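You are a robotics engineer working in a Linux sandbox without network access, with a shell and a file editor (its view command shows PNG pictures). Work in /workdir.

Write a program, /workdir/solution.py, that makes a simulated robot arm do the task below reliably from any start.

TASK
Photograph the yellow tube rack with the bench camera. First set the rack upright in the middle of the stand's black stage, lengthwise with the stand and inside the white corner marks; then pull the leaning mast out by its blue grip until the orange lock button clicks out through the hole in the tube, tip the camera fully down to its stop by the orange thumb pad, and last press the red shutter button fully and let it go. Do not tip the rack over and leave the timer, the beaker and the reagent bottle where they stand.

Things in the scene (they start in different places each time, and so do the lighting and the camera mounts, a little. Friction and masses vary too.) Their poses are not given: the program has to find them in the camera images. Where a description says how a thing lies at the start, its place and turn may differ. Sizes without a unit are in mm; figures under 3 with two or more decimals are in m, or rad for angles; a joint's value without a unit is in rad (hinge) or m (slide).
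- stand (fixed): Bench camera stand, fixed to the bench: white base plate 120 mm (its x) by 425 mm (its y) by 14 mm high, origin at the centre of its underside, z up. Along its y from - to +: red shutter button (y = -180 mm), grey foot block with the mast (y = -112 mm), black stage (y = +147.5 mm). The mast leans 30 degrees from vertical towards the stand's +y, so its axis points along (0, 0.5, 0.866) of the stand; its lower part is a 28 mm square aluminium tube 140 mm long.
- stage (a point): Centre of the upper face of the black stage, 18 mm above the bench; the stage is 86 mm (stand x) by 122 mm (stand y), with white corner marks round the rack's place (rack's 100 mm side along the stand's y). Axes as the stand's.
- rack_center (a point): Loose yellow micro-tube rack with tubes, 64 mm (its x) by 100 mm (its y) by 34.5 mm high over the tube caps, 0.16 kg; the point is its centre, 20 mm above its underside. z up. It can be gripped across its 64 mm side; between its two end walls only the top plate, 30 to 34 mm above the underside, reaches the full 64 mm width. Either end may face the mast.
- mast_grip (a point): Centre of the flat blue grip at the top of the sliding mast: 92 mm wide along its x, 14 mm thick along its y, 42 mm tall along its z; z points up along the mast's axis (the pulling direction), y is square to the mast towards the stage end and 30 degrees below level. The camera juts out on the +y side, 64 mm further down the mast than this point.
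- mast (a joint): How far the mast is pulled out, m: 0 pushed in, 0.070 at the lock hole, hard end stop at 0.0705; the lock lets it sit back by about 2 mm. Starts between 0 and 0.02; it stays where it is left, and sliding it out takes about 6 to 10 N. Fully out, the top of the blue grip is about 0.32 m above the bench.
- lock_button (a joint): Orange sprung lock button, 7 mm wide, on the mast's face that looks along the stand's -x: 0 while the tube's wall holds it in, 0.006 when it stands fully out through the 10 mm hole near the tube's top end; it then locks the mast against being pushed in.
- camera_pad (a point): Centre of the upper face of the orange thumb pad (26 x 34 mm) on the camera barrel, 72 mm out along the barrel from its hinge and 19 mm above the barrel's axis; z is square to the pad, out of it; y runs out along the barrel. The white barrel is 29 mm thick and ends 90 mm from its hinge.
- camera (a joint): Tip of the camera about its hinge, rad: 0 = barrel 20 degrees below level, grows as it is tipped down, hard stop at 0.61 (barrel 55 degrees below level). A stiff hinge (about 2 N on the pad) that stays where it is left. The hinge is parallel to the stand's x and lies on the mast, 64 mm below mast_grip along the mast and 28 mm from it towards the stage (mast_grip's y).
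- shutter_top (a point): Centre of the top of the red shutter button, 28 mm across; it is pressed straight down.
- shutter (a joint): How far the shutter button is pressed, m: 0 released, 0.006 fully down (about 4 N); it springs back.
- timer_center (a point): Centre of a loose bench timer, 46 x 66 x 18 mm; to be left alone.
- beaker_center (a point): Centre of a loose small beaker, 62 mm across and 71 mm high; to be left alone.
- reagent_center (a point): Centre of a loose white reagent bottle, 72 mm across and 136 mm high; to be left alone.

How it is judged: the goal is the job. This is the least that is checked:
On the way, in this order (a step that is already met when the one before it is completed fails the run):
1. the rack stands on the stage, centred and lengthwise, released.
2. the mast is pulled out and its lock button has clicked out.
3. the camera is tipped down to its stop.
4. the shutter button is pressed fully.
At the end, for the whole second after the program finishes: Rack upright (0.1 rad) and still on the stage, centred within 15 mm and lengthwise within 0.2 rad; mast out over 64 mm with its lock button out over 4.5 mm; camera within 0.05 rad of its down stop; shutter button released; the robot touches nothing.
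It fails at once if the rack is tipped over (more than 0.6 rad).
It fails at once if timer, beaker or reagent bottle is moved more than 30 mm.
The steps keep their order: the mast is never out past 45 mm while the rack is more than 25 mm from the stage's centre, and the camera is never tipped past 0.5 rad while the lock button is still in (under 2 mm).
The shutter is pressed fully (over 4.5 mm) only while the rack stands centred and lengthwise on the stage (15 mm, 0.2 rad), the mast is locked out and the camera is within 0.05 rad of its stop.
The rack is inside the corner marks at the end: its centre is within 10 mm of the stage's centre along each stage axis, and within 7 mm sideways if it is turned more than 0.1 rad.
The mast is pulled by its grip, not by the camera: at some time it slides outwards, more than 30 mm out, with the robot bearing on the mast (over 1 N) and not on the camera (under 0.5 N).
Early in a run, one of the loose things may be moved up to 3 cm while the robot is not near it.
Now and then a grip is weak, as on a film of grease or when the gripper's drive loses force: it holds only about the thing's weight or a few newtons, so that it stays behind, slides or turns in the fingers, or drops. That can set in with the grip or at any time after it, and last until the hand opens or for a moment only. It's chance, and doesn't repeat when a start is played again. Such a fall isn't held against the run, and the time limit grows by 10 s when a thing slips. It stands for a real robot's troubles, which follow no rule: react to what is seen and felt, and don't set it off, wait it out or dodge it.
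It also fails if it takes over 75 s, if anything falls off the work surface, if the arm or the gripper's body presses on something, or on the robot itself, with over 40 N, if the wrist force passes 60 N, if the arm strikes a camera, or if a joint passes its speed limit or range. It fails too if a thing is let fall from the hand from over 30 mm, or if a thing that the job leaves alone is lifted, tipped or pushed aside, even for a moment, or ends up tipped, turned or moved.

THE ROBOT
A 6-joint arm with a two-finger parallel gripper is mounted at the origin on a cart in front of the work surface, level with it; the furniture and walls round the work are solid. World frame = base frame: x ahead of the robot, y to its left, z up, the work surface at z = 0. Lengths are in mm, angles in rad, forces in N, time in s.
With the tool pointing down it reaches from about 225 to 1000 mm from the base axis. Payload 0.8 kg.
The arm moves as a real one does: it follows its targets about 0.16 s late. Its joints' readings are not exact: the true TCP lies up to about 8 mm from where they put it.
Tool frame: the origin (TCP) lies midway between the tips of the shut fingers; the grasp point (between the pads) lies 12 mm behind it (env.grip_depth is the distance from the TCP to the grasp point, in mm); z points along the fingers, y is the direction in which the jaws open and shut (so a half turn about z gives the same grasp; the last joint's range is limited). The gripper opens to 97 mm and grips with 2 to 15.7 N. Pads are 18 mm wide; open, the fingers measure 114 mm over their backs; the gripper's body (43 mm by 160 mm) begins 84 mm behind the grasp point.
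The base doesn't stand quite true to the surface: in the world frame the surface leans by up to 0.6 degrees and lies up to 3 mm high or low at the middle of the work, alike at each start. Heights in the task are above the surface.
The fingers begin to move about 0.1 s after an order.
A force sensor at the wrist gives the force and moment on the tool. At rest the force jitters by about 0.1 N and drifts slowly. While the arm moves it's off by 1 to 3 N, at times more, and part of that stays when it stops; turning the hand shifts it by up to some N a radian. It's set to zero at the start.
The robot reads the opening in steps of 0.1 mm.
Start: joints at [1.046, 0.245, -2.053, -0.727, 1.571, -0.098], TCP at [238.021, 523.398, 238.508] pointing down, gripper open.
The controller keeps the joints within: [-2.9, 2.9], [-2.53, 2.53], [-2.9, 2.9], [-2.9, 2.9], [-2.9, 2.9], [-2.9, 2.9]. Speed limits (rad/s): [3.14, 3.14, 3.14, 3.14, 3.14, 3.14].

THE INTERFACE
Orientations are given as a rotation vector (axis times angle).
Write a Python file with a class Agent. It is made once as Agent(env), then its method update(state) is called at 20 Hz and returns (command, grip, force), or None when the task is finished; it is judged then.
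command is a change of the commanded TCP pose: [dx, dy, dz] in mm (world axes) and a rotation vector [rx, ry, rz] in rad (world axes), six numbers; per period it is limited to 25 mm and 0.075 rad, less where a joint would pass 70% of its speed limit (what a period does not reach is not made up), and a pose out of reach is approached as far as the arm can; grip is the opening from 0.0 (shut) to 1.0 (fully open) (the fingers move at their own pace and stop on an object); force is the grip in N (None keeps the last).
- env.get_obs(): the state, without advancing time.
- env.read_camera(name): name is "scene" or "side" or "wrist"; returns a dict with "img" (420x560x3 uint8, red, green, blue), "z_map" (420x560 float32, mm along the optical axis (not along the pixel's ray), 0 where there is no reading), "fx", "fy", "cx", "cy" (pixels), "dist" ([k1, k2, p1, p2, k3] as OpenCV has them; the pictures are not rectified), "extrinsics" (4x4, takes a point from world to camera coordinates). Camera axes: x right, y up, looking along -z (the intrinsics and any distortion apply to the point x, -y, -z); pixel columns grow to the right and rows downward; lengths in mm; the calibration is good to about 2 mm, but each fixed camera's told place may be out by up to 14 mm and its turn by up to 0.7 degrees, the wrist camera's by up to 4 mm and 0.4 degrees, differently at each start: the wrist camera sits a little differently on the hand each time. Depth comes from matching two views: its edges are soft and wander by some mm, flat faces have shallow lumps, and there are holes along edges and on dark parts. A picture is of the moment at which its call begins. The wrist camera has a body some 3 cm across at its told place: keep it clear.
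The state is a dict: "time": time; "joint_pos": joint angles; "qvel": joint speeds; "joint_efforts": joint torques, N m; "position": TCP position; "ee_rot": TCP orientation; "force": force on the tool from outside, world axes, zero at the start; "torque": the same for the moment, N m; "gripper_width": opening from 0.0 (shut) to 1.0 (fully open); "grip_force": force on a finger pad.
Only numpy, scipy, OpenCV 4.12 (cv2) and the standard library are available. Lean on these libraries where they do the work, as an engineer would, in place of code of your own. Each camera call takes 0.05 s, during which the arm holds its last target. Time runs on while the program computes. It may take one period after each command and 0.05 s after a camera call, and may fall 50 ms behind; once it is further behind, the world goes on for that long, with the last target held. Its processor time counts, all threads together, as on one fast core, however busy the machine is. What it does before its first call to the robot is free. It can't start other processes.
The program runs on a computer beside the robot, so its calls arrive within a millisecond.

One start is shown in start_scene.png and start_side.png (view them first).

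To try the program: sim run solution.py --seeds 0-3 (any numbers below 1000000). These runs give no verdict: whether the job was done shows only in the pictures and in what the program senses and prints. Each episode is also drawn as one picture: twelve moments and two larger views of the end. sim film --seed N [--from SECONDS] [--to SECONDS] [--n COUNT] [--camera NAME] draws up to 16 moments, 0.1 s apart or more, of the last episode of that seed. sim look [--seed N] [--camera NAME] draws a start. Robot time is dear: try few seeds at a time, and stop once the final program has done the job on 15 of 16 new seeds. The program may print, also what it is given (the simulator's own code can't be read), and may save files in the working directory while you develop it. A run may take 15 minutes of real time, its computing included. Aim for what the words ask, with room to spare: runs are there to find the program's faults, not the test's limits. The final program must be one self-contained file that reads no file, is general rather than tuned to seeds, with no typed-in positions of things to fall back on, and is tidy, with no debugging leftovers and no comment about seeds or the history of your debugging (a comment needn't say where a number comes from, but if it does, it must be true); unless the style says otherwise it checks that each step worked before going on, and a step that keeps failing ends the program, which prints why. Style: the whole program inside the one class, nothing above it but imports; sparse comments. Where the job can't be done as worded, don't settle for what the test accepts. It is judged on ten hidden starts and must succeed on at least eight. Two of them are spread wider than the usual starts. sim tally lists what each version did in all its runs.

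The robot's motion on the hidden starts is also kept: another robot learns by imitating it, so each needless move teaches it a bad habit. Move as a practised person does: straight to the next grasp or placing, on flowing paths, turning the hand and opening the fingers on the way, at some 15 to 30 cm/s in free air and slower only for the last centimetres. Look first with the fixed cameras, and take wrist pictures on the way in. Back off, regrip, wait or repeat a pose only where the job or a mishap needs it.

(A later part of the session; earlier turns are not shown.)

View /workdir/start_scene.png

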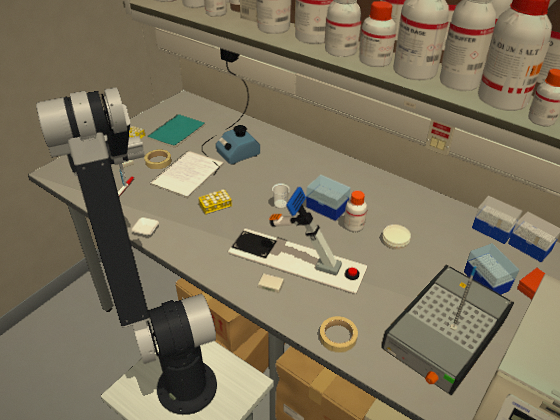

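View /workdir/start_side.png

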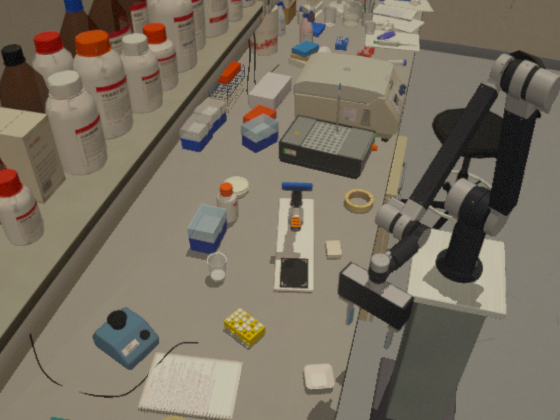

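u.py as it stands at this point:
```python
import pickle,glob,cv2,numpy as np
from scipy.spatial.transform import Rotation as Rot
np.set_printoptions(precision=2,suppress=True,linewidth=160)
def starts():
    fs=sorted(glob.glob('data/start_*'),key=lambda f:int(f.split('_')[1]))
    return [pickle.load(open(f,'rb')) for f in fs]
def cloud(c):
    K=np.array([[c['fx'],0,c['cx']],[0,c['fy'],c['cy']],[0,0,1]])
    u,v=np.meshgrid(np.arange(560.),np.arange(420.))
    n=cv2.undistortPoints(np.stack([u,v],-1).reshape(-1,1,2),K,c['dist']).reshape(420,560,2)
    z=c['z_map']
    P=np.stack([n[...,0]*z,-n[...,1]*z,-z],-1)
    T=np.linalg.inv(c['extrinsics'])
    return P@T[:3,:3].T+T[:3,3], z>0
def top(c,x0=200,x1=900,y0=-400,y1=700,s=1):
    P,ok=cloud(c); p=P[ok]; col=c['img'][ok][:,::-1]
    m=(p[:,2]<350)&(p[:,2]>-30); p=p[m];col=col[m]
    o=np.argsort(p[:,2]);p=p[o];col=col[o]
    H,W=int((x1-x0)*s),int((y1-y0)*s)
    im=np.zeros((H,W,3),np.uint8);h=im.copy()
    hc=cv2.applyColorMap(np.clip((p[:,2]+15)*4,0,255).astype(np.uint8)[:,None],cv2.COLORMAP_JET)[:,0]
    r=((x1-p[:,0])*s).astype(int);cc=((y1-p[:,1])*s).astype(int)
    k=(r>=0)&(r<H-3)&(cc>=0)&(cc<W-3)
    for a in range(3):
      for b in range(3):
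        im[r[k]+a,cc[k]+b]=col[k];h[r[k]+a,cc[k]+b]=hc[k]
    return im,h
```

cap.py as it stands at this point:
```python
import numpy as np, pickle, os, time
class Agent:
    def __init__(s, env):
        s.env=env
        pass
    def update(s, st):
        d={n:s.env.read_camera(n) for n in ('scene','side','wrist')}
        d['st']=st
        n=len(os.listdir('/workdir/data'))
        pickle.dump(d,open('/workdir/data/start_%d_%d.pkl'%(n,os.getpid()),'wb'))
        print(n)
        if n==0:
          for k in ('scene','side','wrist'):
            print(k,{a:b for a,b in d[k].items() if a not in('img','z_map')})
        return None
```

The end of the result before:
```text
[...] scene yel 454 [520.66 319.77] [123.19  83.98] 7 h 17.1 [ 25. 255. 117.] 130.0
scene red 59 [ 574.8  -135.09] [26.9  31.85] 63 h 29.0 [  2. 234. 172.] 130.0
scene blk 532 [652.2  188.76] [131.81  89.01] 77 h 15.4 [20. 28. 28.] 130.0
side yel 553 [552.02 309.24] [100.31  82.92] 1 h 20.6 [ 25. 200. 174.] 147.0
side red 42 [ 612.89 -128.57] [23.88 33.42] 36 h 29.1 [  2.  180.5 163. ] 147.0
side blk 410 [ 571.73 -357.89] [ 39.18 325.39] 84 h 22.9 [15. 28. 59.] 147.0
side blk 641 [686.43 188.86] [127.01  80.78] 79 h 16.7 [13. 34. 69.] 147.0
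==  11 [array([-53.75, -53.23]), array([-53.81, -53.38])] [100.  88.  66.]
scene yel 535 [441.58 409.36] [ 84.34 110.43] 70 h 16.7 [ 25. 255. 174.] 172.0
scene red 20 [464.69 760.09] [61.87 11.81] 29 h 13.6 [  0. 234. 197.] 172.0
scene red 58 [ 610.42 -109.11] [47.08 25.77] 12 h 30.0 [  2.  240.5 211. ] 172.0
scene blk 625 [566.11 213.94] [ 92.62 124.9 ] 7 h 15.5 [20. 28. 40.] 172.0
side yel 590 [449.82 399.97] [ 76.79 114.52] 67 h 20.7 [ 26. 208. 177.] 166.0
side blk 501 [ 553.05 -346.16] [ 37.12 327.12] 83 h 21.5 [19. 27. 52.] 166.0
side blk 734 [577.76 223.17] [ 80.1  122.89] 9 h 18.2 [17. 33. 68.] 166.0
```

```bash
cd /workdir; cat > solution.py <<'E'
from types import SimpleNamespace

import cv2
import numpy as np
from scipy.interpolate import BSpline
from scipy.spatial.transform import Rotation


class Agent:
    """Sets the rack on the stage, pulls the mast out, tips the camera and presses the shutter.

    Poses are 4x4 matrices in mm. The steps are generators that yield one command per period.
    """

    DT = 0.05
    SPEED, ACCEL, TURN_RATE = 250.0, 700.0, 1.25
    OPENING, FIRM = 97.0, 15.7
    TRIES = 4

    RACK_LENGTH, RACK_WIDTH, RACK_TOP, RACK_GRASP_DEPTH = 100.0, 64.0, 34.0, 19.0
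    STAGE_HALF, STAGE_TOP = (43, 61), 18.0
    SHUTTER = np.array([0.0, -327.5, 16.0])  # in the stage's frame
    GRIP_IN = np.array([0.0, -137.0, 220.0])  # mast pushed in, in the stage's frame
    LEAN, TRAVEL = np.radians(30), 70.5
    HINGE = np.array([0.0, 28.0, -64.0])  # in the grip's frame
    TIP_STOP = 0.61

    class Failure(Exception):
        pass

    def __init__(self, env):
        self.env = env
        self.rays = {}
        self.mount_error = np.zeros(3)
        self.gap, self.squeeze = self.OPENING, self.FIRM
        self.pace = 0.0
        self.job = self.run()

    def update(self, state):
        self.state = state
        try:
            return next(self.job, None)
        except self.Failure as why:
            print(f"Stopped at {state['time']:.1f} s: {why}")
            return None

    def run(self):
        self.target = self.hand()
        self.calibrate_wrist()
        self.survey()
        yield from self.stage_rack()
        yield from self.extend_mast()
        yield from self.tip_camera()
        yield from self.press_shutter()

    def report(self, text):
        print(f"{self.state['time']:5.1f} s  {text}")

    # ---- Geometry ----

    @staticmethod
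    def pose(at=(0, 0, 0), yaw=0.0, roll=0.0):
        frame = np.eye(4)
        frame[:3, :3] = Rotation.from_euler("xz", [roll, yaw]).as_matrix()
        frame[:3, 3] = at
        return frame

    @staticmethod
    def world(frame, points):
        return np.asarray(points) @ frame[:3, :3].T + frame[:3, 3]

    @staticmethod
    def local(frame, points):
        return (points - frame[:3, 3]) @ frame[:3, :3]

    @staticmethod
    def difference(start, end):
        turn = Rotation.from_matrix(end[:3, :3] @ start[:3, :3].T).as_rotvec()
        return np.r_[end[:3, 3] - start[:3, 3], turn]

    @staticmethod
    def moved(frame, change):
        frame = frame.copy()
        frame[:3, :3] = Rotation.from_rotvec(change[3:]).as_matrix() @ frame[:3, :3]
        frame[:3, 3] += change[:3]
        return frame

    @staticmethod
    def shortened(change, distance, angle):
        excess = max(np.linalg.norm(change[:3]) / distance, np.linalg.norm(change[3:]) / angle)
        return change / max(excess, 1.0)

    def hand(self):
        return self.moved(np.eye(4), np.r_[self.state["position"], self.state["ee_rot"]])

    def width(self):
        return self.state["gripper_width"] * self.OPENING

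    def pad_pose(self, tip):
        barrel = self.grip @ self.pose(self.HINGE, roll=self.LEAN - np.radians(20) - tip)
        return barrel @ self.pose((0, 72, 19))

    # ---- Pictures ----

    def look(self, name="wrist"):
        shot = self.env.read_camera(name)
        self.state = self.env.get_obs()
        lens = np.array([[shot["fx"], 0, shot["cx"]], [0, shot["fy"], shot["cy"]], [0, 0, 1]])
        depth = shot["z_map"]
        if name not in self.rays:
            pixels = np.mgrid[:depth.shape[0], :depth.shape[1]][::-1].reshape(2, -1).T
            flat = cv2.undistortPoints(pixels[:, None].astype(np.float32), lens, shot["dist"])
            flat = flat.reshape(*depth.shape, 2)
            self.rays[name] = np.dstack([flat[..., 0], -flat[..., 1], -np.ones_like(depth)])
        camera = np.linalg.inv(shot["extrinsics"])
        view = SimpleNamespace(lens=lens, dist=shot["dist"], depth=depth, rgb=shot["img"])
        if name == "wrist":
            if not hasattr(self, "mount"):
                self.mount = shot["extrinsics"] @ self.hand()
            view.hand = camera @ self.mount
            camera[:3, 3] -= view.hand[:3, :3] @ self.mount_error
        view.camera, view.eye = camera, camera[:3, 3]
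        view.rays = cv2.transform(self.rays[name], camera[:3, :3])
        view.points = view.rays * depth[..., None] + view.eye.astype(np.float32)
        view.hsv = cv2.cvtColor(shot["img"], cv2.COLOR_RGB2HSV)
        return view

    @staticmethod
    def coloured(view, colour):
        ranges = {
            "yellow": [((20, 150, 50), (34, 255, 255))],
            "orange": [((6, 140, 70), (19, 255, 255))],
            "red": [((0, 140, 60), (5, 255, 255)), ((172, 140, 60), (180, 255, 255))],
            "blue": [((100, 130, 40), (120, 255, 255))],
            "teal": [((86, 60, 0), (114, 255, 255))],
        }[colour]
        return sum(cv2.inRange(view.hsv, *bounds) for bounds in ranges) > 0

    @staticmethod
    def blobs(mask, bridge, least):
        joined = cv2.morphologyEx(mask.astype(np.uint8), cv2.MORPH_CLOSE, np.ones((bridge, bridge)))
        _, labels, stats, _ = cv2.connectedComponentsWithStats(joined)
        large = np.flatnonzero(stats[1:, cv2.CC_STAT_AREA] >= least) + 1
        return [(labels == label) & mask for label in large]

    @staticmethod
    def rectangle(points):
        """Centre, (long, short) sides and long side's heading of the box round 2D points."""
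        centre, (a, b), angle = cv2.minAreaRect(points.astype(np.float32))
        return np.array(centre), np.array([max(a, b), min(a, b)]), np.radians(angle + 90 * (b > a))

    @staticmethod
    def project(view, points):
        seen = Agent.local(view.camera, points) * [1, -1, -1]
        flat = seen[..., :2] / np.maximum(seen[..., 2:], 1.0)
        r2 = np.minimum((flat ** 2).sum(-1, keepdims=True), 1.5)
        flat = flat * (1 + r2 * (view.dist[0] + r2 * view.dist[1]))
        return (flat * np.diag(view.lens)[:2] + view.lens[:2, 2]).astype(np.float32)

    def points_near(self, view, colour, frame, reach):
        """Points of one colour inside a box round a frame, in that frame."""
        solid = cv2.erode((self.coloured(view, colour) & (view.depth > 0)).astype(np.uint8), None)
        points = self.local(frame, view.points[solid > 0])
        return points[(np.abs(points) < reach).all(1)]

    def calibrate_wrist(self):
        """Finds the wrist camera's offset from where it sees the open fingers."""
        view = self.look()
        close = (view.depth > 0) & (view.depth < 200)
        points, teal = self.local(view.hand, view.points[close]), self.coloured(view, "teal")[close]
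        x, y, z = points.T
        errors = []
        for side in (-1, 1):
            finger = (abs(x) < 20) & (abs(side * y - 52) < 17)
            shank = finger & (z > -40) & (z < -12)
            heel = finger & teal & (z < -40)
            if shank.sum() < 100 or heel.sum() < 30:
                return
            flank = np.percentile(x[shank], 90)
            face = np.median(y[shank & (abs(x - flank + 9) < 4)])
            errors.append([flank - 9, face - side * self.width() / 2, np.percentile(z[heel], 10) + 52.3])
        self.mount_error = np.clip(np.mean(errors, 0), -6, 6)

    def level(self, view):
        """Adds to a fixed camera's view each pixel's height above the bench."""
        reach = np.hypot(view.points[..., 0], view.points[..., 1])
        view.usable = (view.depth > 0) & (view.points[..., 0] > 0) & (reach > 225) & (reach < 1000)
        sample = view.points[::4, ::4][view.usable[::4, ::4]].astype(float)
        sample = sample[abs(sample[:, 2]) < 45]
        terms = np.c_[sample[:, :2], np.ones(len(sample))]
        plane = np.array([0, 0, np.median(sample[:, 2])])
        for band in (20, 12, 8, 6):
            near = abs(sample[:, 2] - terms @ plane) < band
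            plane = np.linalg.lstsq(terms[near], sample[near, 2], rcond=None)[0]
        view.up = np.array([-plane[0], -plane[1], 1], np.float32)
        view.eye_height = view.eye @ view.up - plane[2]
        view.height = view.points @ view.up - plane[2]
        return view

    @staticmethod
    def outline(view, mask, height):
        """Where the masked pixels' rays pass a given height above the bench."""
        rays = view.rays[mask]
        return (view.eye + rays * ((height - view.eye_height) / (rays @ view.up))[:, None])[:, :2]

    def survey(self):
        views = [self.level(self.look(name)) for name in ("scene", "side")]
        self.find_stand(views)
        self.find_rack(views)

    def find_stand(self, views):
        stages, buttons = [], []
        for view in views:
            value = view.hsv[..., 2]
            bench = np.median(value[view.usable & (abs(view.height) < 4)])
            low = view.usable & (view.height > 0) & (view.height < 70)
            for blob in self.blobs(low & (value < 0.6 * bench) & (view.hsv[..., 1] < 150), 3, 250):
                centre, size, heading = self.rectangle(self.outline(view, blob, self.STAGE_TOP))
                if abs(size - 2 * np.array(self.STAGE_HALF[::-1])).max() < 18:
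                    stages.append((view, centre, heading))
            for blob in self.blobs(low & self.coloured(view, "red"), 3, 15):
                top = self.outline(view, blob, self.STAGE_TOP + self.SHUTTER[2] - 3)
                buttons.append((view, top.mean(0)))
        pairs = []
        for view, centre, heading in stages:
            for other, button in buttons:
                along = centre - button
                skew = abs(np.sin(np.arctan2(along[1], along[0]) - heading))
                misfit = abs(np.linalg.norm(along) + self.SHUTTER[1]) + 100 * skew
                pairs.append((misfit + 15 * (other is not view), centre, along))
        pairs = sorted((pair for pair in pairs if pair[0] < 60), key=lambda pair: pair[0])
        if not pairs:
            raise self.Failure("the fixed cameras do not show the stand's stage and shutter")
        good = [pair[1:] for pair in pairs if pair[0] < 15] or [pairs[0][1:]]
        centre, along = np.mean(good, 0)
        self.stage = self.pose((*centre, self.STAGE_TOP), np.arctan2(-along[0], along[1]))

    def find_rack(self, views):
        """Fits the widths of a box's silhouette to each yellow patch on the bench."""
        angles = np.radians(np.arange(0, 180, 3))
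        across = np.array([np.cos(angles), np.sin(angles)])
        turn = angles[:, None] - angles
        widths = self.RACK_LENGTH * abs(np.cos(turn)) + self.RACK_WIDTH * abs(np.sin(turn))
        fits = []
        for view in views:
            low = view.usable & (view.height > -10) & (view.height < 70)
            for blob in self.blobs(low & self.coloured(view, "yellow"), 7, 150):
                spread = self.outline(view, blob, self.RACK_TOP / 2) @ across
                middle = (spread.max(0) + spread.min(0)) / 2
                centre = np.linalg.lstsq(across.T, middle, rcond=None)[0]
                sweep = (centre - view.eye[:2]) * self.RACK_TOP / view.eye_height
                misfit = abs(widths + abs(sweep @ across) - np.ptp(spread, axis=0)).mean(1)
                fits.append((misfit.min(), centre, angles[misfit.argmin()]))
        if not fits or min(fit[0] for fit in fits) > 20:
            raise self.Failure("the fixed cameras do not show the rack")
        _, centre, heading = min(fits, key=lambda fit: fit[0])
        # Of the two ways to hold it, take the one that turns the hand least.
        easy = self.target[:2, 0] + 2 * self.stage[:2, 1]
        heading += np.pi * (easy @ [np.cos(heading), np.sin(heading)] < 0)
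        self.rack = self.pose((*centre, self.RACK_TOP), heading)

    def see_rack(self, view, guess):
        """Pose of the rack's top plate (x lengthwise) near a guess, or None."""
        yellow = self.coloured(view, "yellow") & (view.depth > 0)
        points = view.points[yellow].astype(float)
        points = points[np.linalg.norm(points - guess[:3, 3], axis=1) < 130]
        if len(points) < 500:
            return None
        # The plate is the highest well-filled plane among those through random triples.
        pick = np.random.default_rng(0)
        sample = points[pick.integers(len(points), size=900)]
        a, b, c = sample[pick.integers(len(sample), size=(3, 300))]
        normals = np.cross(b - a, c - a)
        normals *= np.sign(normals[:, 2:]) / (np.linalg.norm(normals, axis=1, keepdims=True) + 1e-9)
        rise = normals @ sample.T - (normals * a).sum(1, keepdims=True)
        score = ((abs(rise) < 1.5).sum(1) - 3 * (rise > 4).sum(1)) * (normals[:, 2] > 0.7)
        origin, normal = a[score.argmax()], normals[score.argmax()]
        for band in (2.5, 2.0):
            plate = points[abs((points - origin) @ normal) < band]
            if len(plate) < 300:
                return None
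            origin = plate.mean(0)
            normal = np.linalg.eigh(np.cov(plate.T))[1][:, 0]
            normal *= np.sign(normal[2])
        frame = np.eye(4)
        side = np.cross(normal, guess[:3, 0])
        side /= np.linalg.norm(side)
        frame[:3] = np.c_[np.cross(side, normal), side, normal, origin]
        rays = plate - view.eye
        plate = view.eye + rays * ((origin - view.eye) @ normal / (rays @ normal))[:, None]
        centre, size, heading = self.rectangle(self.local(frame, plate)[:, :2])
        self.dbg = size
        if abs(size - [self.RACK_LENGTH, self.RACK_WIDTH]).max() > 6:
            return None
        return frame @ self.pose((*centre, 0), (heading + np.pi / 2) % np.pi - np.pi / 2)

    def see_stage(self, view):
        """Refines the stage's place from whatever shows of its black-to-white edges."""
        (hx, hy), search = self.STAGE_HALF, 30
        y, x = np.mgrid[-hy - search:hy + search + 1, -hx - search:hx + search + 1]
        pixels = self.project(view, self.world(self.stage, np.dstack([x, y, 0 * x])))
        height = np.where(view.depth > 0, view.points[..., 2] - self.stage[2, 3], np.nan)
        hidden = ((height > 20) | self.coloured(view, "yellow")).astype(np.uint8)
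        hidden = cv2.dilate(hidden, np.ones((7, 7)))
        hidden = cv2.remap(hidden, pixels, None, cv2.INTER_NEAREST, borderValue=1)
        clear = cv2.dilate(hidden, np.ones((3, 3))) == 0
        shade = np.log(view.hsv[..., 2].astype(np.float32) + 5)
        shade = cv2.remap(shade, pixels, None, cv2.INTER_LINEAR, borderMode=cv2.BORDER_REPLICATE)
        evidence = []
        for axis, kernel in ((1, np.array([[-1, -1, 0, 1, 1]])), (0, np.array([[-1, -1, 0, 1, 1]]).T)):
            step = cv2.filter2D(shade, -1, kernel / 2) * clear
            step = np.sign(step) * np.maximum(abs(step) - 0.6, 0)
            edges = np.zeros((2 * hy + 1, 2 * hx + 1), np.float32)
            np.moveaxis(edges, axis, 0)[[0, -1]] = [[-1], [1]]
            evidence.append(cv2.matchTemplate(step.astype(np.float32), edges, cv2.TM_CCORR))
        row, column = np.unravel_index(np.argmax(sum(evidence)), evidence[0].shape)
        dx, dy = column - search, row - search
        inside = clear & (abs(x - dx) < hx - 3) & (abs(y - dy) < hy - 3)
        heights = cv2.remap(height.astype(np.float32), pixels, None, cv2.INTER_NEAREST)[inside]
        heights = heights[abs(heights) < 16]
        self.dbg = (evidence[0][row, column], evidence[1][row, column], len(heights), dx, dy)
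        if evidence[0][row, column] < 15 or evidence[1][row, column] < 25 or len(heights) < 100:
            return False
        self.stage = self.stage @ self.pose((dx, dy, np.median(heights)))
        return True

    def see_grip(self, view):
        """Refines the blue grip's place from its top edge."""
        points = self.points_near(view, "blue", self.grip, (75, 30, 70))
        in_hand = self.local(view.hand, self.world(self.grip, points))
        points = points[(abs(in_hand[:, 0]) > 13) | (in_hand[:, 2] > 4)]
        if len(points) < 300:
            return False
        edge = points[points[:, 2] > np.percentile(points[:, 2], 90) - 4]
        low, high = np.percentile(edge, [1, 99], axis=0)
        self.dbg = high - low
        if abs(high[0] - low[0] - 88) > 9:
            return False
        self.grip = self.grip @ self.pose((*(low + high)[:2] / 2, np.median(edge[:, 2]) - 21))
        return True

    def see_tip(self, view):
        """The camera's tip angle from the orange pad, or None."""
        hinge = self.grip @ self.pose(self.HINGE)
        points = self.points_near(view, "orange", hinge @ self.pose((0, 72, 0)), (30, 40, 60))
        if len(points) < 150:
            return None
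        _, y, z = np.median(points, 0)
        return self.LEAN - np.radians(20) + np.arctan2(19, 72) - np.arctan2(z, y)

    def see_shutter(self, view):
        points = self.points_near(view, "red", self.shutter, (45, 45, 25))
        if len(points) < 100:
            return False
        top = points[points[:, 2] > np.percentile(points[:, 2], 75) - 2.5]
        centre, radius = cv2.minEnclosingCircle(top[:, :2].astype(np.float32))
        self.dbg = radius
        if abs(radius - 13) > 3:
            return False
        self.shutter = self.shutter @ self.pose((*centre, np.median(top[:, 2])))
        return True

    # ---- Motion ----

    def command(self, goal):
        change = self.shortened(self.difference(self.target, goal), 24.0, 0.072)
        self.target = self.moved(self.target, change)
        return change, self.gap / self.OPENING, self.squeeze

    def hold(self, seconds, until=lambda: False):
        self.pace = 0.0
        for _ in range(round(seconds / self.DT)):
            if until():
                break
            yield self.command(self.target)

    def timed_path(self, corners, angle, turn, speed, arrive):
        """A spline inside the corners: its times, points and shares of the hand's turn."""
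        degree = min(3, len(corners) - 1)
        knots = np.r_[[0] * degree, np.linspace(0, 1, len(corners) - degree + 1), [1] * degree]
        points = BSpline(knots, corners, degree)(np.linspace(0, 1, 120))
        steps = np.diff(points, axis=0)
        lengths = np.linalg.norm(steps, axis=1) + 1e-6
        run = np.r_[0, np.cumsum(lengths)]
        share = np.clip((run / run[-1] - turn[0]) / (turn[1] - turn[0]), 0, 1)
        share = share * share * (3 - 2 * share)
        bend = np.linalg.norm(np.gradient(steps / lengths[:, None], axis=0), axis=1) / lengths
        limit = np.minimum(np.sqrt(1.5 * self.ACCEL / (bend + 1e-9)), speed)
        limit = np.minimum(limit, self.TURN_RATE * lengths / (angle * np.diff(share) + 1e-9))
        middle = run[1:] - lengths / 2
        where = np.r_[0, middle, run[-1]]
        squares = np.r_[self.pace, limit, arrive] ** 2
        speeds = np.sqrt((squares + 2 * self.ACCEL * abs(middle[:, None] - where)).min(1))
        return np.r_[0, np.cumsum(lengths / speeds)], points, share

    def glide(self, via, aim, speed=SPEED, turn=(0, 1), arrive=0.0, watch=None):
        """Sweeps past the via points to aim(), following it as it is refined.

        watch(distance left) runs each period; if it returns true, so does the move, at once.
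        """
        start, planned = self.target, aim()
        rotation = self.difference(start, planned)[3:]
        corners = np.array([start[:3, 3], *via, planned[:3, 3]])
        times, points, shares = self.timed_path(corners, np.linalg.norm(rotation), turn, speed, arrive)
        began, shift = self.state["time"], np.zeros(6)
        while True:
            if watch and watch(np.linalg.norm(aim()[:3, 3] - self.state["position"])):
                self.pace = 0.0
                return True
            if np.linalg.norm(self.state["force"]) > 35:
                raise self.Failure("the hand ran into something")
            now = self.state["time"] - began + self.DT
            owed = self.difference(planned, aim()) - shift
            shift += self.shortened(0.4 * owed, 5.0, 0.03) * min(now / 0.5, 1)
            point = [np.interp(now, times, column) for column in points.T]
            change = np.r_[point - start[:3, 3], np.interp(now, times, shares) * rotation]
            yield self.command(self.moved(self.moved(start, change), shift))
            left = self.difference(self.target, aim())
            if now >= times[-1] and np.linalg.norm(left[:3]) < 1 and np.linalg.norm(left[3:]) < 0.01:
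                self.pace = arrive
                return False

    def feel(self, direction, distance, force, speed, zero):
        """Creeps on until the force against the move passes a limit; returns whether it did."""
        self.pace = 0.0
        for _ in range(int(distance / (speed * self.DT)) + 1):
            if (zero - self.state["force"]) @ direction > force:
                return True
            yield self.command(self.moved(self.target, np.r_[direction * speed * self.DT, 0, 0, 0]))
        return False

    def due(self, interval=0.25):
        return self.state["time"] - self.pictured >= interval - 0.01

    def picture(self):
        self.pictured = self.state["time"]
        return self.look()

    # ---- Steps ----

    def stage_rack(self):
        self.pictured = 0
        grasp = lambda: self.rack @ self.pose((0, 0, -self.RACK_GRASP_DEPTH), roll=np.pi)
        def watch(left):
            if 45 < left < 260 and self.due():
                view = self.picture()
                rack = self.see_rack(view, self.rack)
                if rack is not None:
                    self.rack = self.pose(rack[:3, 3], np.arctan2(rack[1, 0], rack[0, 0]))
                    print('rack', left, rack[:3, 3], rack[:3, 0], rack[:3, 2], self.dbg)
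                ok = self.see_stage(view); print('stage', ok, self.dbg, self.stage[:3, 3])
        self.gap = 92
        yield from self.glide(self.world(self.rack, [(0, 0, 150), (0, 0, 70)]), grasp, turn=(0, 0.75), watch=watch)
        self.gap = 0
        yield from self.hold(1.0)
        self.report(f"{self.width()} {self.state['grip_force']}")
        self.held = self.local(self.hand(), self.rack[:3, 3])
        def place():
            goal = self.stage @ self.pose((0, 0, self.RACK_TOP + 4), np.pi / 2, np.pi)
            return goal @ self.pose(-self.held)
        def watch(left):
            if left > 15 and self.due():
                view = self.picture()
                rack = self.see_rack(view, view.hand @ self.pose(self.held, roll=np.pi))
                if rack is not None:
                    self.held = self.local(view.hand, rack[:3, 3])
                print('held', rack is not None, left, self.held, self.dbg)
                ok = self.see_stage(view); print('stage', ok, self.dbg, self.stage[:3, 3])
        a, b = self.target[:3, 3], place()[:3, 3]
        top = b[2] + 42
        yield from self.glide([(*a[:2], top - 15), (*(0.9 * a + 0.1 * b)[:2], top), (*b[:2], top + 5), (*b[:2], top - 15)], place, turn=(0.1, 0.8), arrive=15, watch=watch)
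        ok = yield from self.feel(np.array([0, 0, -1.0]), 12, 4, 12, self.state["force"])
        self.report(f"placed {ok} {self.state['position'] - place()[:3, 3]}")
        self.gap = 84
        yield from self.hold(0.6)

    def extend_mast(self):
        home = self.stage @ self.pose(self.GRIP_IN, roll=-self.LEAN)
        self.grip = home @ self.pose((0, 0, 10))
        grasp = lambda: self.grip @ self.pose((0, 0, -12), roll=np.pi)
        def watch(left):
            if self.state['position'][2] > 100: self.gap = 45
            if self.due() and left > 20:
                view = self.picture()
                if left > 180:
                    rack = self.see_rack(view, self.stage @ self.pose((0, 0, 34), np.pi / 2))
                    print('rack on stage', None if rack is None else self.local(self.stage, rack[:3, 3]))
                    ok = self.see_stage(view); print('stage', ok, self.dbg, self.stage[:3, 3])
                ok = self.see_grip(view); print('grip', ok, left, self.local(home, self.grip[:3, 3]), self.dbg, self.see_tip(view))
        via = [*self.world(self.stage, [(0, 0, 90), (0, 10, 220)]), *self.world(self.grip, [(0, 15, 105), (0, 0, 55)])]
        yield from self.glide(via, grasp, turn=(0.15, 0.85), watch=watch)
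        self.look('scene')
        self.gap = 0
        yield from self.hold(1.0)
        self.report(f"{self.width()} {self.state['grip_force']} {self.state['force']}")
        zero = self.state['force']
        out = self.local(home, self.grip[:3, 3])[2]
        goal = self.target @ self.pose((0, 0, -(self.TRAVEL - out - 12)))
        def watch(left):
            if self.due():
                view = self.picture()
                ok = self.see_grip(view); print('grip', ok, self.local(home, self.grip[:3, 3]), self.local(view.hand, self.grip[:3, 3]), self.dbg, self.see_tip(view))
        yield from self.glide([], lambda: goal, 70, arrive=15, watch=watch)
        ok = yield from self.feel(self.grip[:3, 2], 30, 17, 15, zero)
        self.report(f"stop {ok}")
        yield from self.hold(0.3)
        self.look('scene'); self.look('side')
        self.gap = 40
        yield from self.hold(0.5)
        self.pictured = 0; watch(0)

    def tip_camera(self):
        tilt = lambda frame, at: frame @ self.pose(at, roll=np.pi - np.radians(10))
        above = tilt(self.grip, self.local(self.grip, self.world(self.pad_pose(0), (0, 0, 8))))
        def watch(left):
            if self.local(self.grip, self.state['position'])[2] > 28: self.gap = 0
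            if self.due():
                view = self.picture(); print('tip', self.see_tip(view), self.see_grip(view))
        yield from self.glide(self.world(self.grip, [(0, 0, 35), (10, 10, 55), (0, 85, 55), (0, 95, 15)]), lambda: above, turn=(0.2, 0.9), arrive=60, watch=watch)
        end = tilt(self.grip, self.local(self.grip, self.pad_pose(0.5)[:3, 3]))
        yield from self.glide([self.pad_pose(0.0)[:3, 3], self.pad_pose(0.25)[:3, 3]], lambda: end, 60, arrive=15, watch=watch)
        ok = yield from self.feel(-self.pad_pose(0.6)[:3, 2], 20, 7, 15, self.state['force'])
        self.report(f"tipped {ok} {self.local(self.pad_pose(0.61), self.state['position'])}")
        yield from self.hold(0.2)

    def press_shutter(self):
        self.shutter = self.stage @ self.pose(self.SHUTTER)
        def watch(left):
            if self.due() and left > 15:
                view = self.picture(); print('tip', self.see_tip(view), 'shutter', self.see_shutter(view), self.local(self.stage, self.shutter[:3, 3]), self.dbg)
        via = [self.world(self.target, (0, 0, -45)), *self.world(self.stage, [(-100, -35, 250), (-110, -190, 250)]), *self.world(self.shutter, [(-10, -5, 150), (0, 0, 60)])]
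        yield from self.glide(via, lambda: self.shutter @ self.pose((0, 0, 4), roll=np.pi), turn=(0.1, 0.7), arrive=15, watch=watch)
        ok = yield from self.feel(np.array([0, 0, -1.0]), 20, 8, 15, self.state['force'])
        self.report(f"pressed {ok} {self.local(self.shutter, self.state['position'])}")
        yield from self.hold(0.2)
        yield from self.glide([], lambda: self.shutter @ self.pose((0, 0, 50), roll=np.pi))
        yield from self.hold(0.2)
        self.picture()
E
cat > mkdev.py <<'E'
import sys
src=open('solution.py').read().replace('class Agent:','class Base:').replace('Agent.','Base.')
extra=open(sys.argv[1]).read() if len(sys.argv)>1 else 'def meddle(s,st,out): return out\n'
open('dev.py','w').write(src+'\n'+extra+'''
import pickle,os,time,traceback
np.set_printoptions(precision=2,suppress=True,linewidth=200)
class Rec:
    def __init__(s,env): s.e=env; s.shots=[]; s.grip_depth=env.grip_depth
    def get_obs(s): return s.e.get_obs()
    def read_camera(s,n):
        st=s.e.get_obs(); c=s.e.read_camera(n); s.shots.append((n,st,c)); return c
class Agent(Base):
    def __init__(s,env):
        super().__init__(Rec(env)); s.log=[]
    def update(s,st):
        t=time.process_time()
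        try: out=super().update(st)
        except Exception: print(traceback.format_exc()); out=None
        if out is not None: out=meddle(s,st,out)
        s.log.append(dict(st=st,target=s.target.copy(),gap=s.gap,cpu=time.process_time()-t,t2=s.state['time']))
        if out is None:
            f='/workdir/data/run_%d.pkl'%os.getpid(); print(f)
            pickle.dump(dict(log=s.log,shots=s.env.shots,stage=s.stage,grip=getattr(s,'grip',None),me=s.mount_error),open(f,'wb'))
        return out
''')
E
cat > off.py <<'E'
from u import *
import time,solution
class Env:
    def __init__(s,d): s.d=d
    def get_obs(s): return s.d['st']
    def read_camera(s,n): return s.d[n]
for d in starts():
    a=solution.Agent(Env(d));a.state=d['st'];a.target=a.hand();t=time.process_time();a.calibrate_wrist();a.survey()
    print(a.mount_error,a.stage[:3,3],np.degrees(np.arctan2(a.stage[1,0],a.stage[0,0])).round(1),a.rack[:3,3],np.degrees(np.arctan2(a.rack[1,0],a.rack[0,0])).round(),a.local(a.stage,a.rack[:3,3]),round(time.process_time()-t,2))
    for n in('scene','side'):
        v=[a.level(a.look(n))]
        try: a.find_stand(v); print('    ',n,a.stage[:3,3],np.degrees(np.arctan2(a.stage[1,0],a.stage[0,0])).round(1),end='')
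        except Exception as e: print('    ',n,e,end='')
        a.find_rack(v);print(a.rack[:3,3],np.degrees(np.arctan2(a.rack[1,0],a.rack[0,0])).round())
E
python3 off.py
```

```text
[-1.73  0.8  -1.05] [582.95 229.97  18.  ] -13.9 [458.49 488.22  34.  ] 123.0 [-183.03  220.65   16.  ] 0.1
     scene [585.95 221.05  18.  ] -14.1[468.76 477.54  34.  ] 114.0
     side [579.95 238.88  18.  ] -13.8[458.49 488.22  34.  ] 123.0
[ 0.61 -0.34 -1.49] [611.31 170.94  18.  ] 2.0 [524.34 459.13  34.  ] 144.0 [-76.88 291.04  16.  ] 0.09
     scene [612.36 176.13  18.  ] 2.7[524.34 459.13  34.  ] 144.0
     side [610.26 165.76  18.  ] 1.3[521.59 449.1   34.  ] 147.0
[-1.32 -3.16 -0.43] [530.93  95.83  18.  ] 13.1 [504.67 346.64  34.  ] 132.0 [ 31.09 250.25  16.  ] 0.09
     scene [530.93  95.83  18.  ] 13.1[504.67 346.64  34.  ] 132.0
     side the fixed cameras do not show the stand's stage and shutter[493.74 340.62  34.  ] 135.0
[-2.37  0.06  0.57] [627.85 230.52  18.  ] -11.6 [453.02 352.92  34.  ] 18.0 [-195.93   84.61   16.  ] 0.09
     scene [610.66 228.14  18.  ] -11.6[422.36 352.39  34.  ] 15.0
     side [645.04 232.91  18.  ] -11.7[453.02 352.92  34.  ] 18.0
[ 0.89 -0.43  3.44] [629.06 158.25  18.  ] -11.5 [528.88 392.12  34.  ] 63.0 [-144.68  209.29   16.  ] 0.1
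     scene [622.   160.69  18.  ] -11.5[512.67 397.78  34.  ] 66.0
     side [636.12 155.8   18.  ] -11.5[528.88 392.12  34.  ] 63.0
[3.27 0.51 1.78] [595.76 121.95  18.  ] -5.9 [510.11 280.4   34.  ] 45.0 [-101.6   148.73   16.  ] 0.09
     scene [594.83 118.92  18.  ] -5.6[502.68 276.08  34.  ] 48.0
     side [596.69 124.97  18.  ] -6.2[510.11 280.4   34.  ] 45.0
[-0.08  0.74 -2.39] [670.78 184.87  18.  ] -3.4 [568.87 401.55  34.  ] 90.0 [-114.69  210.19   16.  ] 0.09
     scene [670.26 183.27  18.  ] -3.1[564.45 396.92  34.  ] 90.0
     side [671.3  186.48  18.  ] -3.8[568.87 401.55  34.  ] 90.0
[ 0.22 -1.58 -0.82] [632.04 259.6   18.  ] -7.6 [497.07 429.7   34.  ] 18.0 [-156.27  150.77   16.  ] 0.09
     scene [626.46 254.54  18.  ] -7.8[487.85 425.29  34.  ] 18.0
     side [637.63 264.65  18.  ] -7.4[497.07 429.7   34.  ] 18.0
[-0.5  -1.91 -0.77] [574.87 127.78  18.  ] 8.3 [527.98 409.09  34.  ] 66.0 [ -5.57 285.13  16.  ] 0.09
     scene [574.87 127.78  18.  ] 8.3[548.78 409.69  34.  ] 66.0
     side the fixed cameras do not show the stand's stage and shutter[527.98 409.09  34.  ] 66.0
[-1.78 -2.91  1.95] [549.07  54.32  18.  ] -9.8 [460.98 425.98  34.  ] 54.0 [-149.91  351.31   16.  ] 0.09
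     scene [554.04  44.99  18.  ] -10.2[471.35 411.81  34.  ] 57.0
     side [544.1   63.64  18.  ] -9.3[460.98 425.98  34.  ] 54.0
[-2.64  0.48  1.5 ] [665.3  188.43  18.  ] -13.0 [513.29 311.03  34.  ] 0.0 [-175.68   85.26   16.  ] 0.09
     scene [646.03 183.17  18.  ] -13.2[513.29 311.03  34.  ] 0.0
     side [684.56 193.69  18.  ] -12.8[549.65 319.45  34.  ] 3.0
[ 0.44  1.25 -1.  ] [561.85 211.1   18.  ] 8.2 [447.43 405.93  34.  ] 159.0 [-85.59 209.11  16.  ] 0.09
     scene [561.85 211.1   18.  ] 8.2[433.32 401.07  34.  ] 156.0
     side the fixed cameras do not show the stand's stage and shutter[447.43 405.93  34.  ] 159.0
```

```bash
cd /workdir; python3 mkdev.py && time sim run dev.py --seeds 0; ls pics
```

```text
seed 0: stopped at 20.10 s: the program stopped with an error, or used up its computing time (20.1 s, 0.05 s of it while the program computed)
  peaks (forces smoothed over 0.04 s; joint_speed as a share of its limit): {'wrist_N': 29.5, 'joint_speed': 0.52}
  printed:
    Traceback (most recent call last):
      File "/workdir/dev.py", line 560, in update
        pickle.dump(dict(log=s.log,shots=s.env.shots,stage=s.stage,grip=getattr(s,'grip',None),me=s.mount_error),open(f,'wb'))
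        ~~~~~~~~~~~^^^^^^^^^^^^^^^^^^^^^^^^^^^^^^^^^^^^^^^^^^^^^^^^^^^^^^^^^^^^^^^^^^^^^^^^^^^^^^^^^^^^^^^^^^^^^^^^^^^^^^^^^^^
    OSError: [Errno 27] File too large
    rack 253.46561140309635 [468.55 482.34  42.28] [-0.55  0.84  0.02] [-0.01 -0.02  1.  ] [100.06  63.2 ]
    stage False (np.float32(68.22051), np.float32(15.318114), 796, np.int64(11), np.int64(-2)) [583.07 229.74  18.  ]
    rack 210.3260449827996 [469.44 481.92  42.64] [-0.53  0.85  0.01] [-0.   -0.01  1.  ] [99.97 62.06]
    stage False (np.float32(0.0), np.float32(0.0), 59, np.int64(-30), np.int64(-30)) [583.07 229.74  18.  ]
    rack 165.1921621146845 [469.78 480.77  42.88] [-0.55  0.83  0.01] [-0.01 -0.02  1.  ] [98.97 62.43]
    stage False (np.float32(0.0), np.float32(0.0), 0, np.int64(-30), np.int64(-30)) [583.07 229.74  18.  ]
    rack 101.43242801066772 [470.89 480.36  42.7 ] [-0.55  0.84  0.01] [-0.   -0.01  1.  ] [99.47 62.8 ]
    stage False (np.float32(0.0), np.float32(0.0), 0, np.int64(-30), np.int64(-30)) [583.07 229.74  18.  ]
      2.9 s  64.01035625517812 15.698683708906174
    held True 275.8762018230501 [ -0.4   -0.17 -16.56] [99.34 63.  ]
    stage False (np.float32(0.0), np.float32(0.0), 0, np.int64(-30), np.int64(-30)) [583.07 229.74  18.  ]
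    held True 274.5619129036662 [ -0.29  -0.08 -16.49] [99.77 63.04]
    stage False (np.float32(0.0), np.float32(0.0), 0, np.int64(-30), np.int64(-30)) [583.07 229.74  18.  ]
    held True 262.27978153496514 [ -0.31   0.02 -16.53] [99.71 63.01]
    stage False (np.float32(0.0), np.float32(0.0), 0, np.int64(-30), np.int64(-30)) [583.07 229.74  18.  ]
    held True 213.6952722459766 [ -0.46  -0.04 -16.53] [99.33 63.  ]
    stage False (np.float32(0.010167241), np.float32(0.0), 17, np.int64(-11), np.int64(4)) [583.07 229.74  18.  ]
    held True 158.40341494014106 [ -0.33  -0.03 -16.52] [99.69 63.1 ]
    stage False (np.float32(12.276683), np.float32(3.3337529), 629, np.int64(14), np.int64(-5)) [583.07 229.74  18.  ]
    held True 98.90599664710723 [ -0.48  -0.03 -16.52] [99.38 63.23]
    stage True (np.float32(78.6081), np.float32(56.901566), 1936, np.int64(15), np.int64(-4)) [596.68 222.26  25.  ]
    held True 50.75337603088495 [ -0.26  -0.03 -16.53] [99.71 62.97]
    stage True (np.float32(83.9601), np.float32(26.47028), 759, np.int64(-4), np.int64(2)) [593.27 225.16  25.29]
      5.3 s  placed True [ 0.56  0.55 -4.62]
    rack on stage [ 0.66  0.66 33.44]
    stage True (np.float32(131.84393), np.float32(97.37103), 270, np.int64(0), np.int64(-1)) [593.03 224.19  25.27]
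    grip False 246.7190010314308 [-0. -0. 10.] (np.float32(131.84393), np.float32(97.37103), 270, np.int64(0), np.int64(-1)) None
    rack on stage [ 0.75  1.51 33.47]
    stage True (np.float32(124.5519), np.float32(97.10005), 308, np.int64(1), np.int64(0)) [594.   223.95  25.43]
    grip False 244.1646762696158 [-0. -0. 10.] (np.float32(124.5519), np.float32(97.10005), 308, np.int64(1), np.int64(0)) None
    rack on stage [-0.53  1.8  33.56]
    stage True (np.float32(150.85896), np.float32(101.475525), 387, np.int64(0), np.int64(0)) [594.   223.95  25.42]
    grip False 208.89241230470208 [-0. -0. 10.] (np.float32(150.85896), np.float32(101.475525), 387, np.int64(0), np.int64(0)) None
    grip False 167.56364049324895 [-0. -0. 10.] (np.float32(150.85896), np.float32(101.475525), 387, np.int64(0), np.int64(0)) -0.4554968581662614
    grip False 143.1156862149416 [-0. -0. 10.] (np.float32(150.85896), np.float32(101.475525), 387, np.int64(0), np.int64(0)) -1.575243328461931
    grip False 129.16565941325305 [-0. -0. 10.] (np.float32(150.85896), np.float32(101.475525), 387, np.int64(0), np.int64(0)) -1.1837190298866451
    grip False 118.51206565680457 [-0. -0. 10.] [66.61 11.21  5.68] -1.6875829656189736
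    grip False 110.06123979913517 [-0. -0. 10.] [76.56 11.07  4.91] -1.6121011511129355
    grip True 86.68254231277459 [  0.95  -2.36 -14.63] [84.11 11.47  4.76] -1.3023574601816117
    grip True 55.30948898806076 [  1.64  -3.41 -14.66] [85.38 11.4   4.57] -1.3022514656839683
      9.4 s  14.1039768019884 15.69475919008255 [-3.19 -3.02  7.9 ]
    grip True [  1.53  -4.12 -15.36] [-0.65  0.34 -8.99] [85.97 11.87  4.62] -1.2963031172410289
    grip True [  1.59  -4.05 -15.31] [-0.41  0.16 -8.94] [85.92 11.85  4.5 ] -1.2953632681064033
    grip True [ 1.29 -4.08 -7.13] [-0.58  0.12 -8.92] [85.89 11.71  4.69] -1.3060217593132752
    grip True [ 1.46 -4.19  9.41] [-0.28  0.1  -8.88] [85.79 11.75  4.68] -1.2945525660597101
    grip True [ 1.21 -4.29 26.18] [-0.39  0.06 -8.92] [85.89 11.83  4.61] -1.3008383262705365
     11.7 s  stop True
    grip True [ 0.96 -4.58 55.22] [-0.51  1.77  6.47] [85.8  11.76  4.56] -1.2959338081576943
    tip -1.3019852297734529 True
    tip -1.2954086705845285 True
    tip -1.1713688945393987 True
    tip -1.1984579053307711 True
    tip -1.1656225314993711 True
    tip -1.2652452907113547 True
    tip -1.2688162494989919 False
     15.3 s  tipped True [ 0.41 -3.39  2.93]
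    tip 2.851933485869425 shutter True [   0.53 -321.72   11.73] 12.573861122131348
    tip 2.463095694013416 shutter True [   1.16 -319.66   12.38] 15.901405334472656
    tip 2.186637649979429 shutter False [   1.16 -319.66   12.38] 15.901405334472656
    tip 2.1951297699338435 shutter False [   1.16 -319.66   12.38] 15.901405334472656
    tip 2.501300918566661 shutter False [   1.16 -319.66   12.38] 15.901405334472656
    tip 3.140961693539422 shutter True [   1.25 -323.21   13.85] 13.396402359008789
    tip None shutter True [   1.25 -324.74   14.93] 13.018451690673828
    tip None shutter True [   0.87 -326.22   15.39] 13.020733833312988
    tip None shutter True [   1.51 -327.42   15.37] 12.797028541564941
    tip None shutter True [   2.   -328.47   15.08] 13.241271018981934
    tip None shutter True [   1.77 -328.74   14.78] 13.005699157714844
     19.1 s  pressed True [ 0.63  0.72 -6.46]
    /workdir/data/run_1140.pkl
seed 0 drawn, picture: /workdir/pics/film_13_0.png
1 run
film_13_0.png

real	0m32.532s
user	0m0.026s
sys	0m0.004s
```

View /workdir/pics/film_13_0.png

```bash
cd /workdir; ls -la data/run*; python3 - <<'E'
import pickle,io,pickletools,numpy as np
# salvage truncated pickle
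class U(pickle._Unpickler): pass
u=U(open('data/run_1140.pkl','rb'))
try: u.load()
except Exception as e: print(repr(e))
st=[x for l in u.metastack+[u.stack] for x in l]
print([ (type(x).__name__, len(x) if hasattr(x,'__len__') else 0) for x in st][:80])
log=[x for x in st if isinstance(x,list) and len(x)>100][0]
shots=[x for x in st if isinstance(x,tuple) and len(x)==3 and isinstance(x[0],str)]
pickle.dump(dict(log=log,shots=shots),open('data/r0.pkl','wb'));print(len(log),len(shots))
E
```

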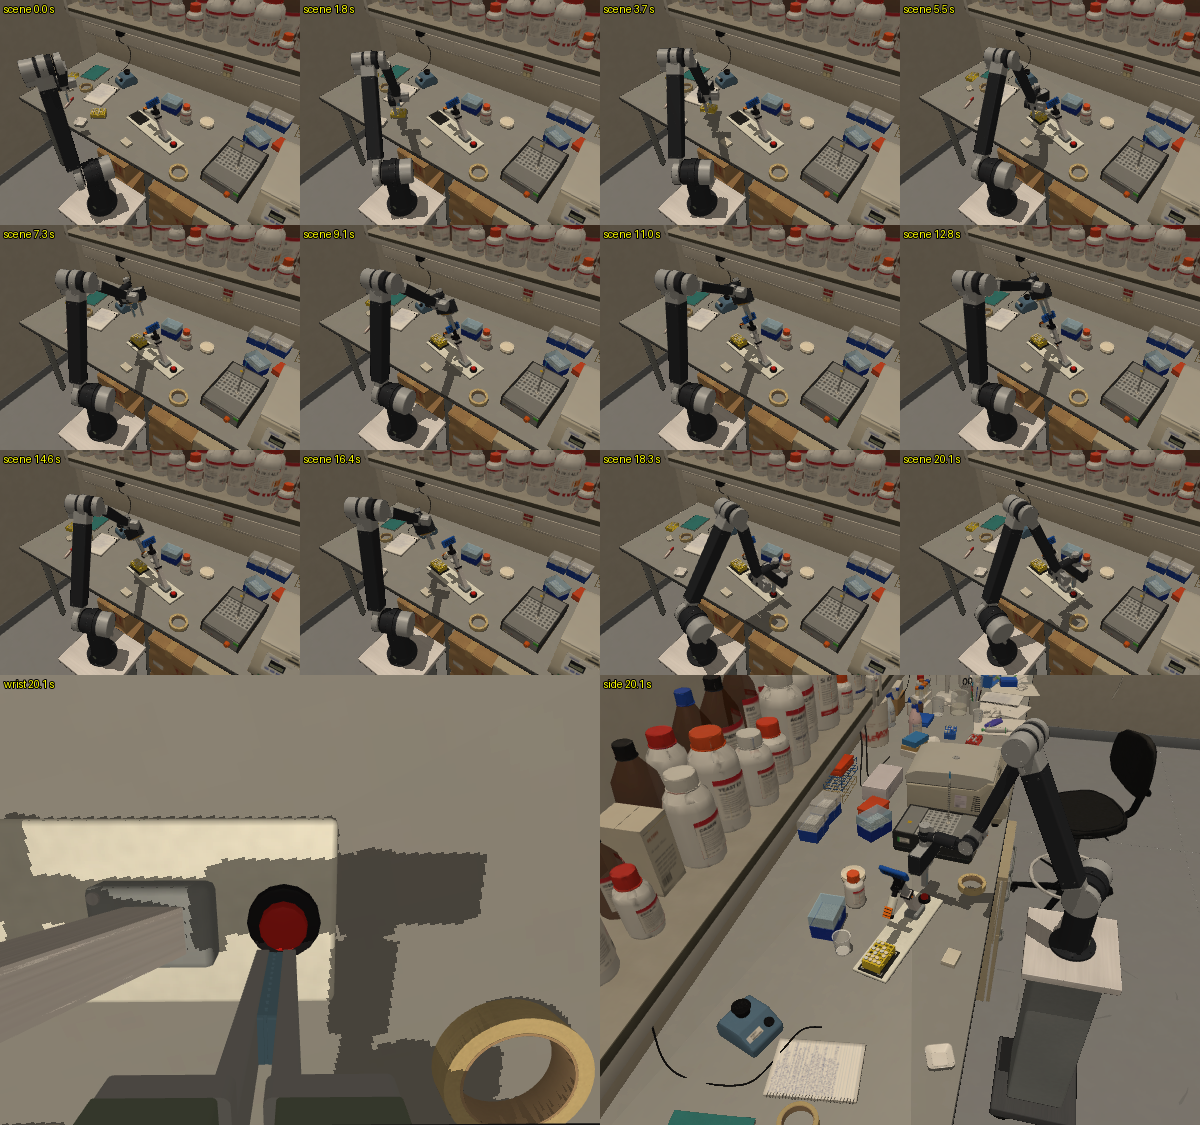

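```text
-rw-r--r-- 1 agent agent 67108864 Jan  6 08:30 data/run_1140.pkl
EOFError()
[('dict', 0), ('str', 3), ('list', 350), ('str', 5), ('list', 0), ('tuple', 3), ('tuple', 3), ('tuple', 3), ('tuple', 3), ('tuple', 3), ('tuple', 3), ('tuple', 3), ('tuple', 3), ('tuple', 3), ('tuple', 3), ('tuple', 3), ('tuple', 3), ('tuple', 3), ('tuple', 3), ('tuple', 3), ('tuple', 3), ('tuple', 3), ('tuple', 3), ('tuple', 3), ('tuple', 3), ('tuple', 3), ('tuple', 3), ('tuple', 3), ('tuple', 3), ('tuple', 3), ('tuple', 3), ('tuple', 3), ('tuple', 3), ('tuple', 3), ('tuple', 3), ('tuple', 3), ('tuple', 3), ('tuple', 3), ('tuple', 3), ('tuple', 3), ('tuple', 3), ('tuple', 3), ('tuple', 3), ('tuple', 3), ('tuple', 3), ('str', 5), ('dict', 10), ('dict', 0), ('str', 3), ('ndarray', 420), ('str', 5), ('ndarray', 0), ('int', 0), ('tuple', 2), ('Float32DType', 0), ('bool', 0), ('bytes', 266325)]
350 40
```

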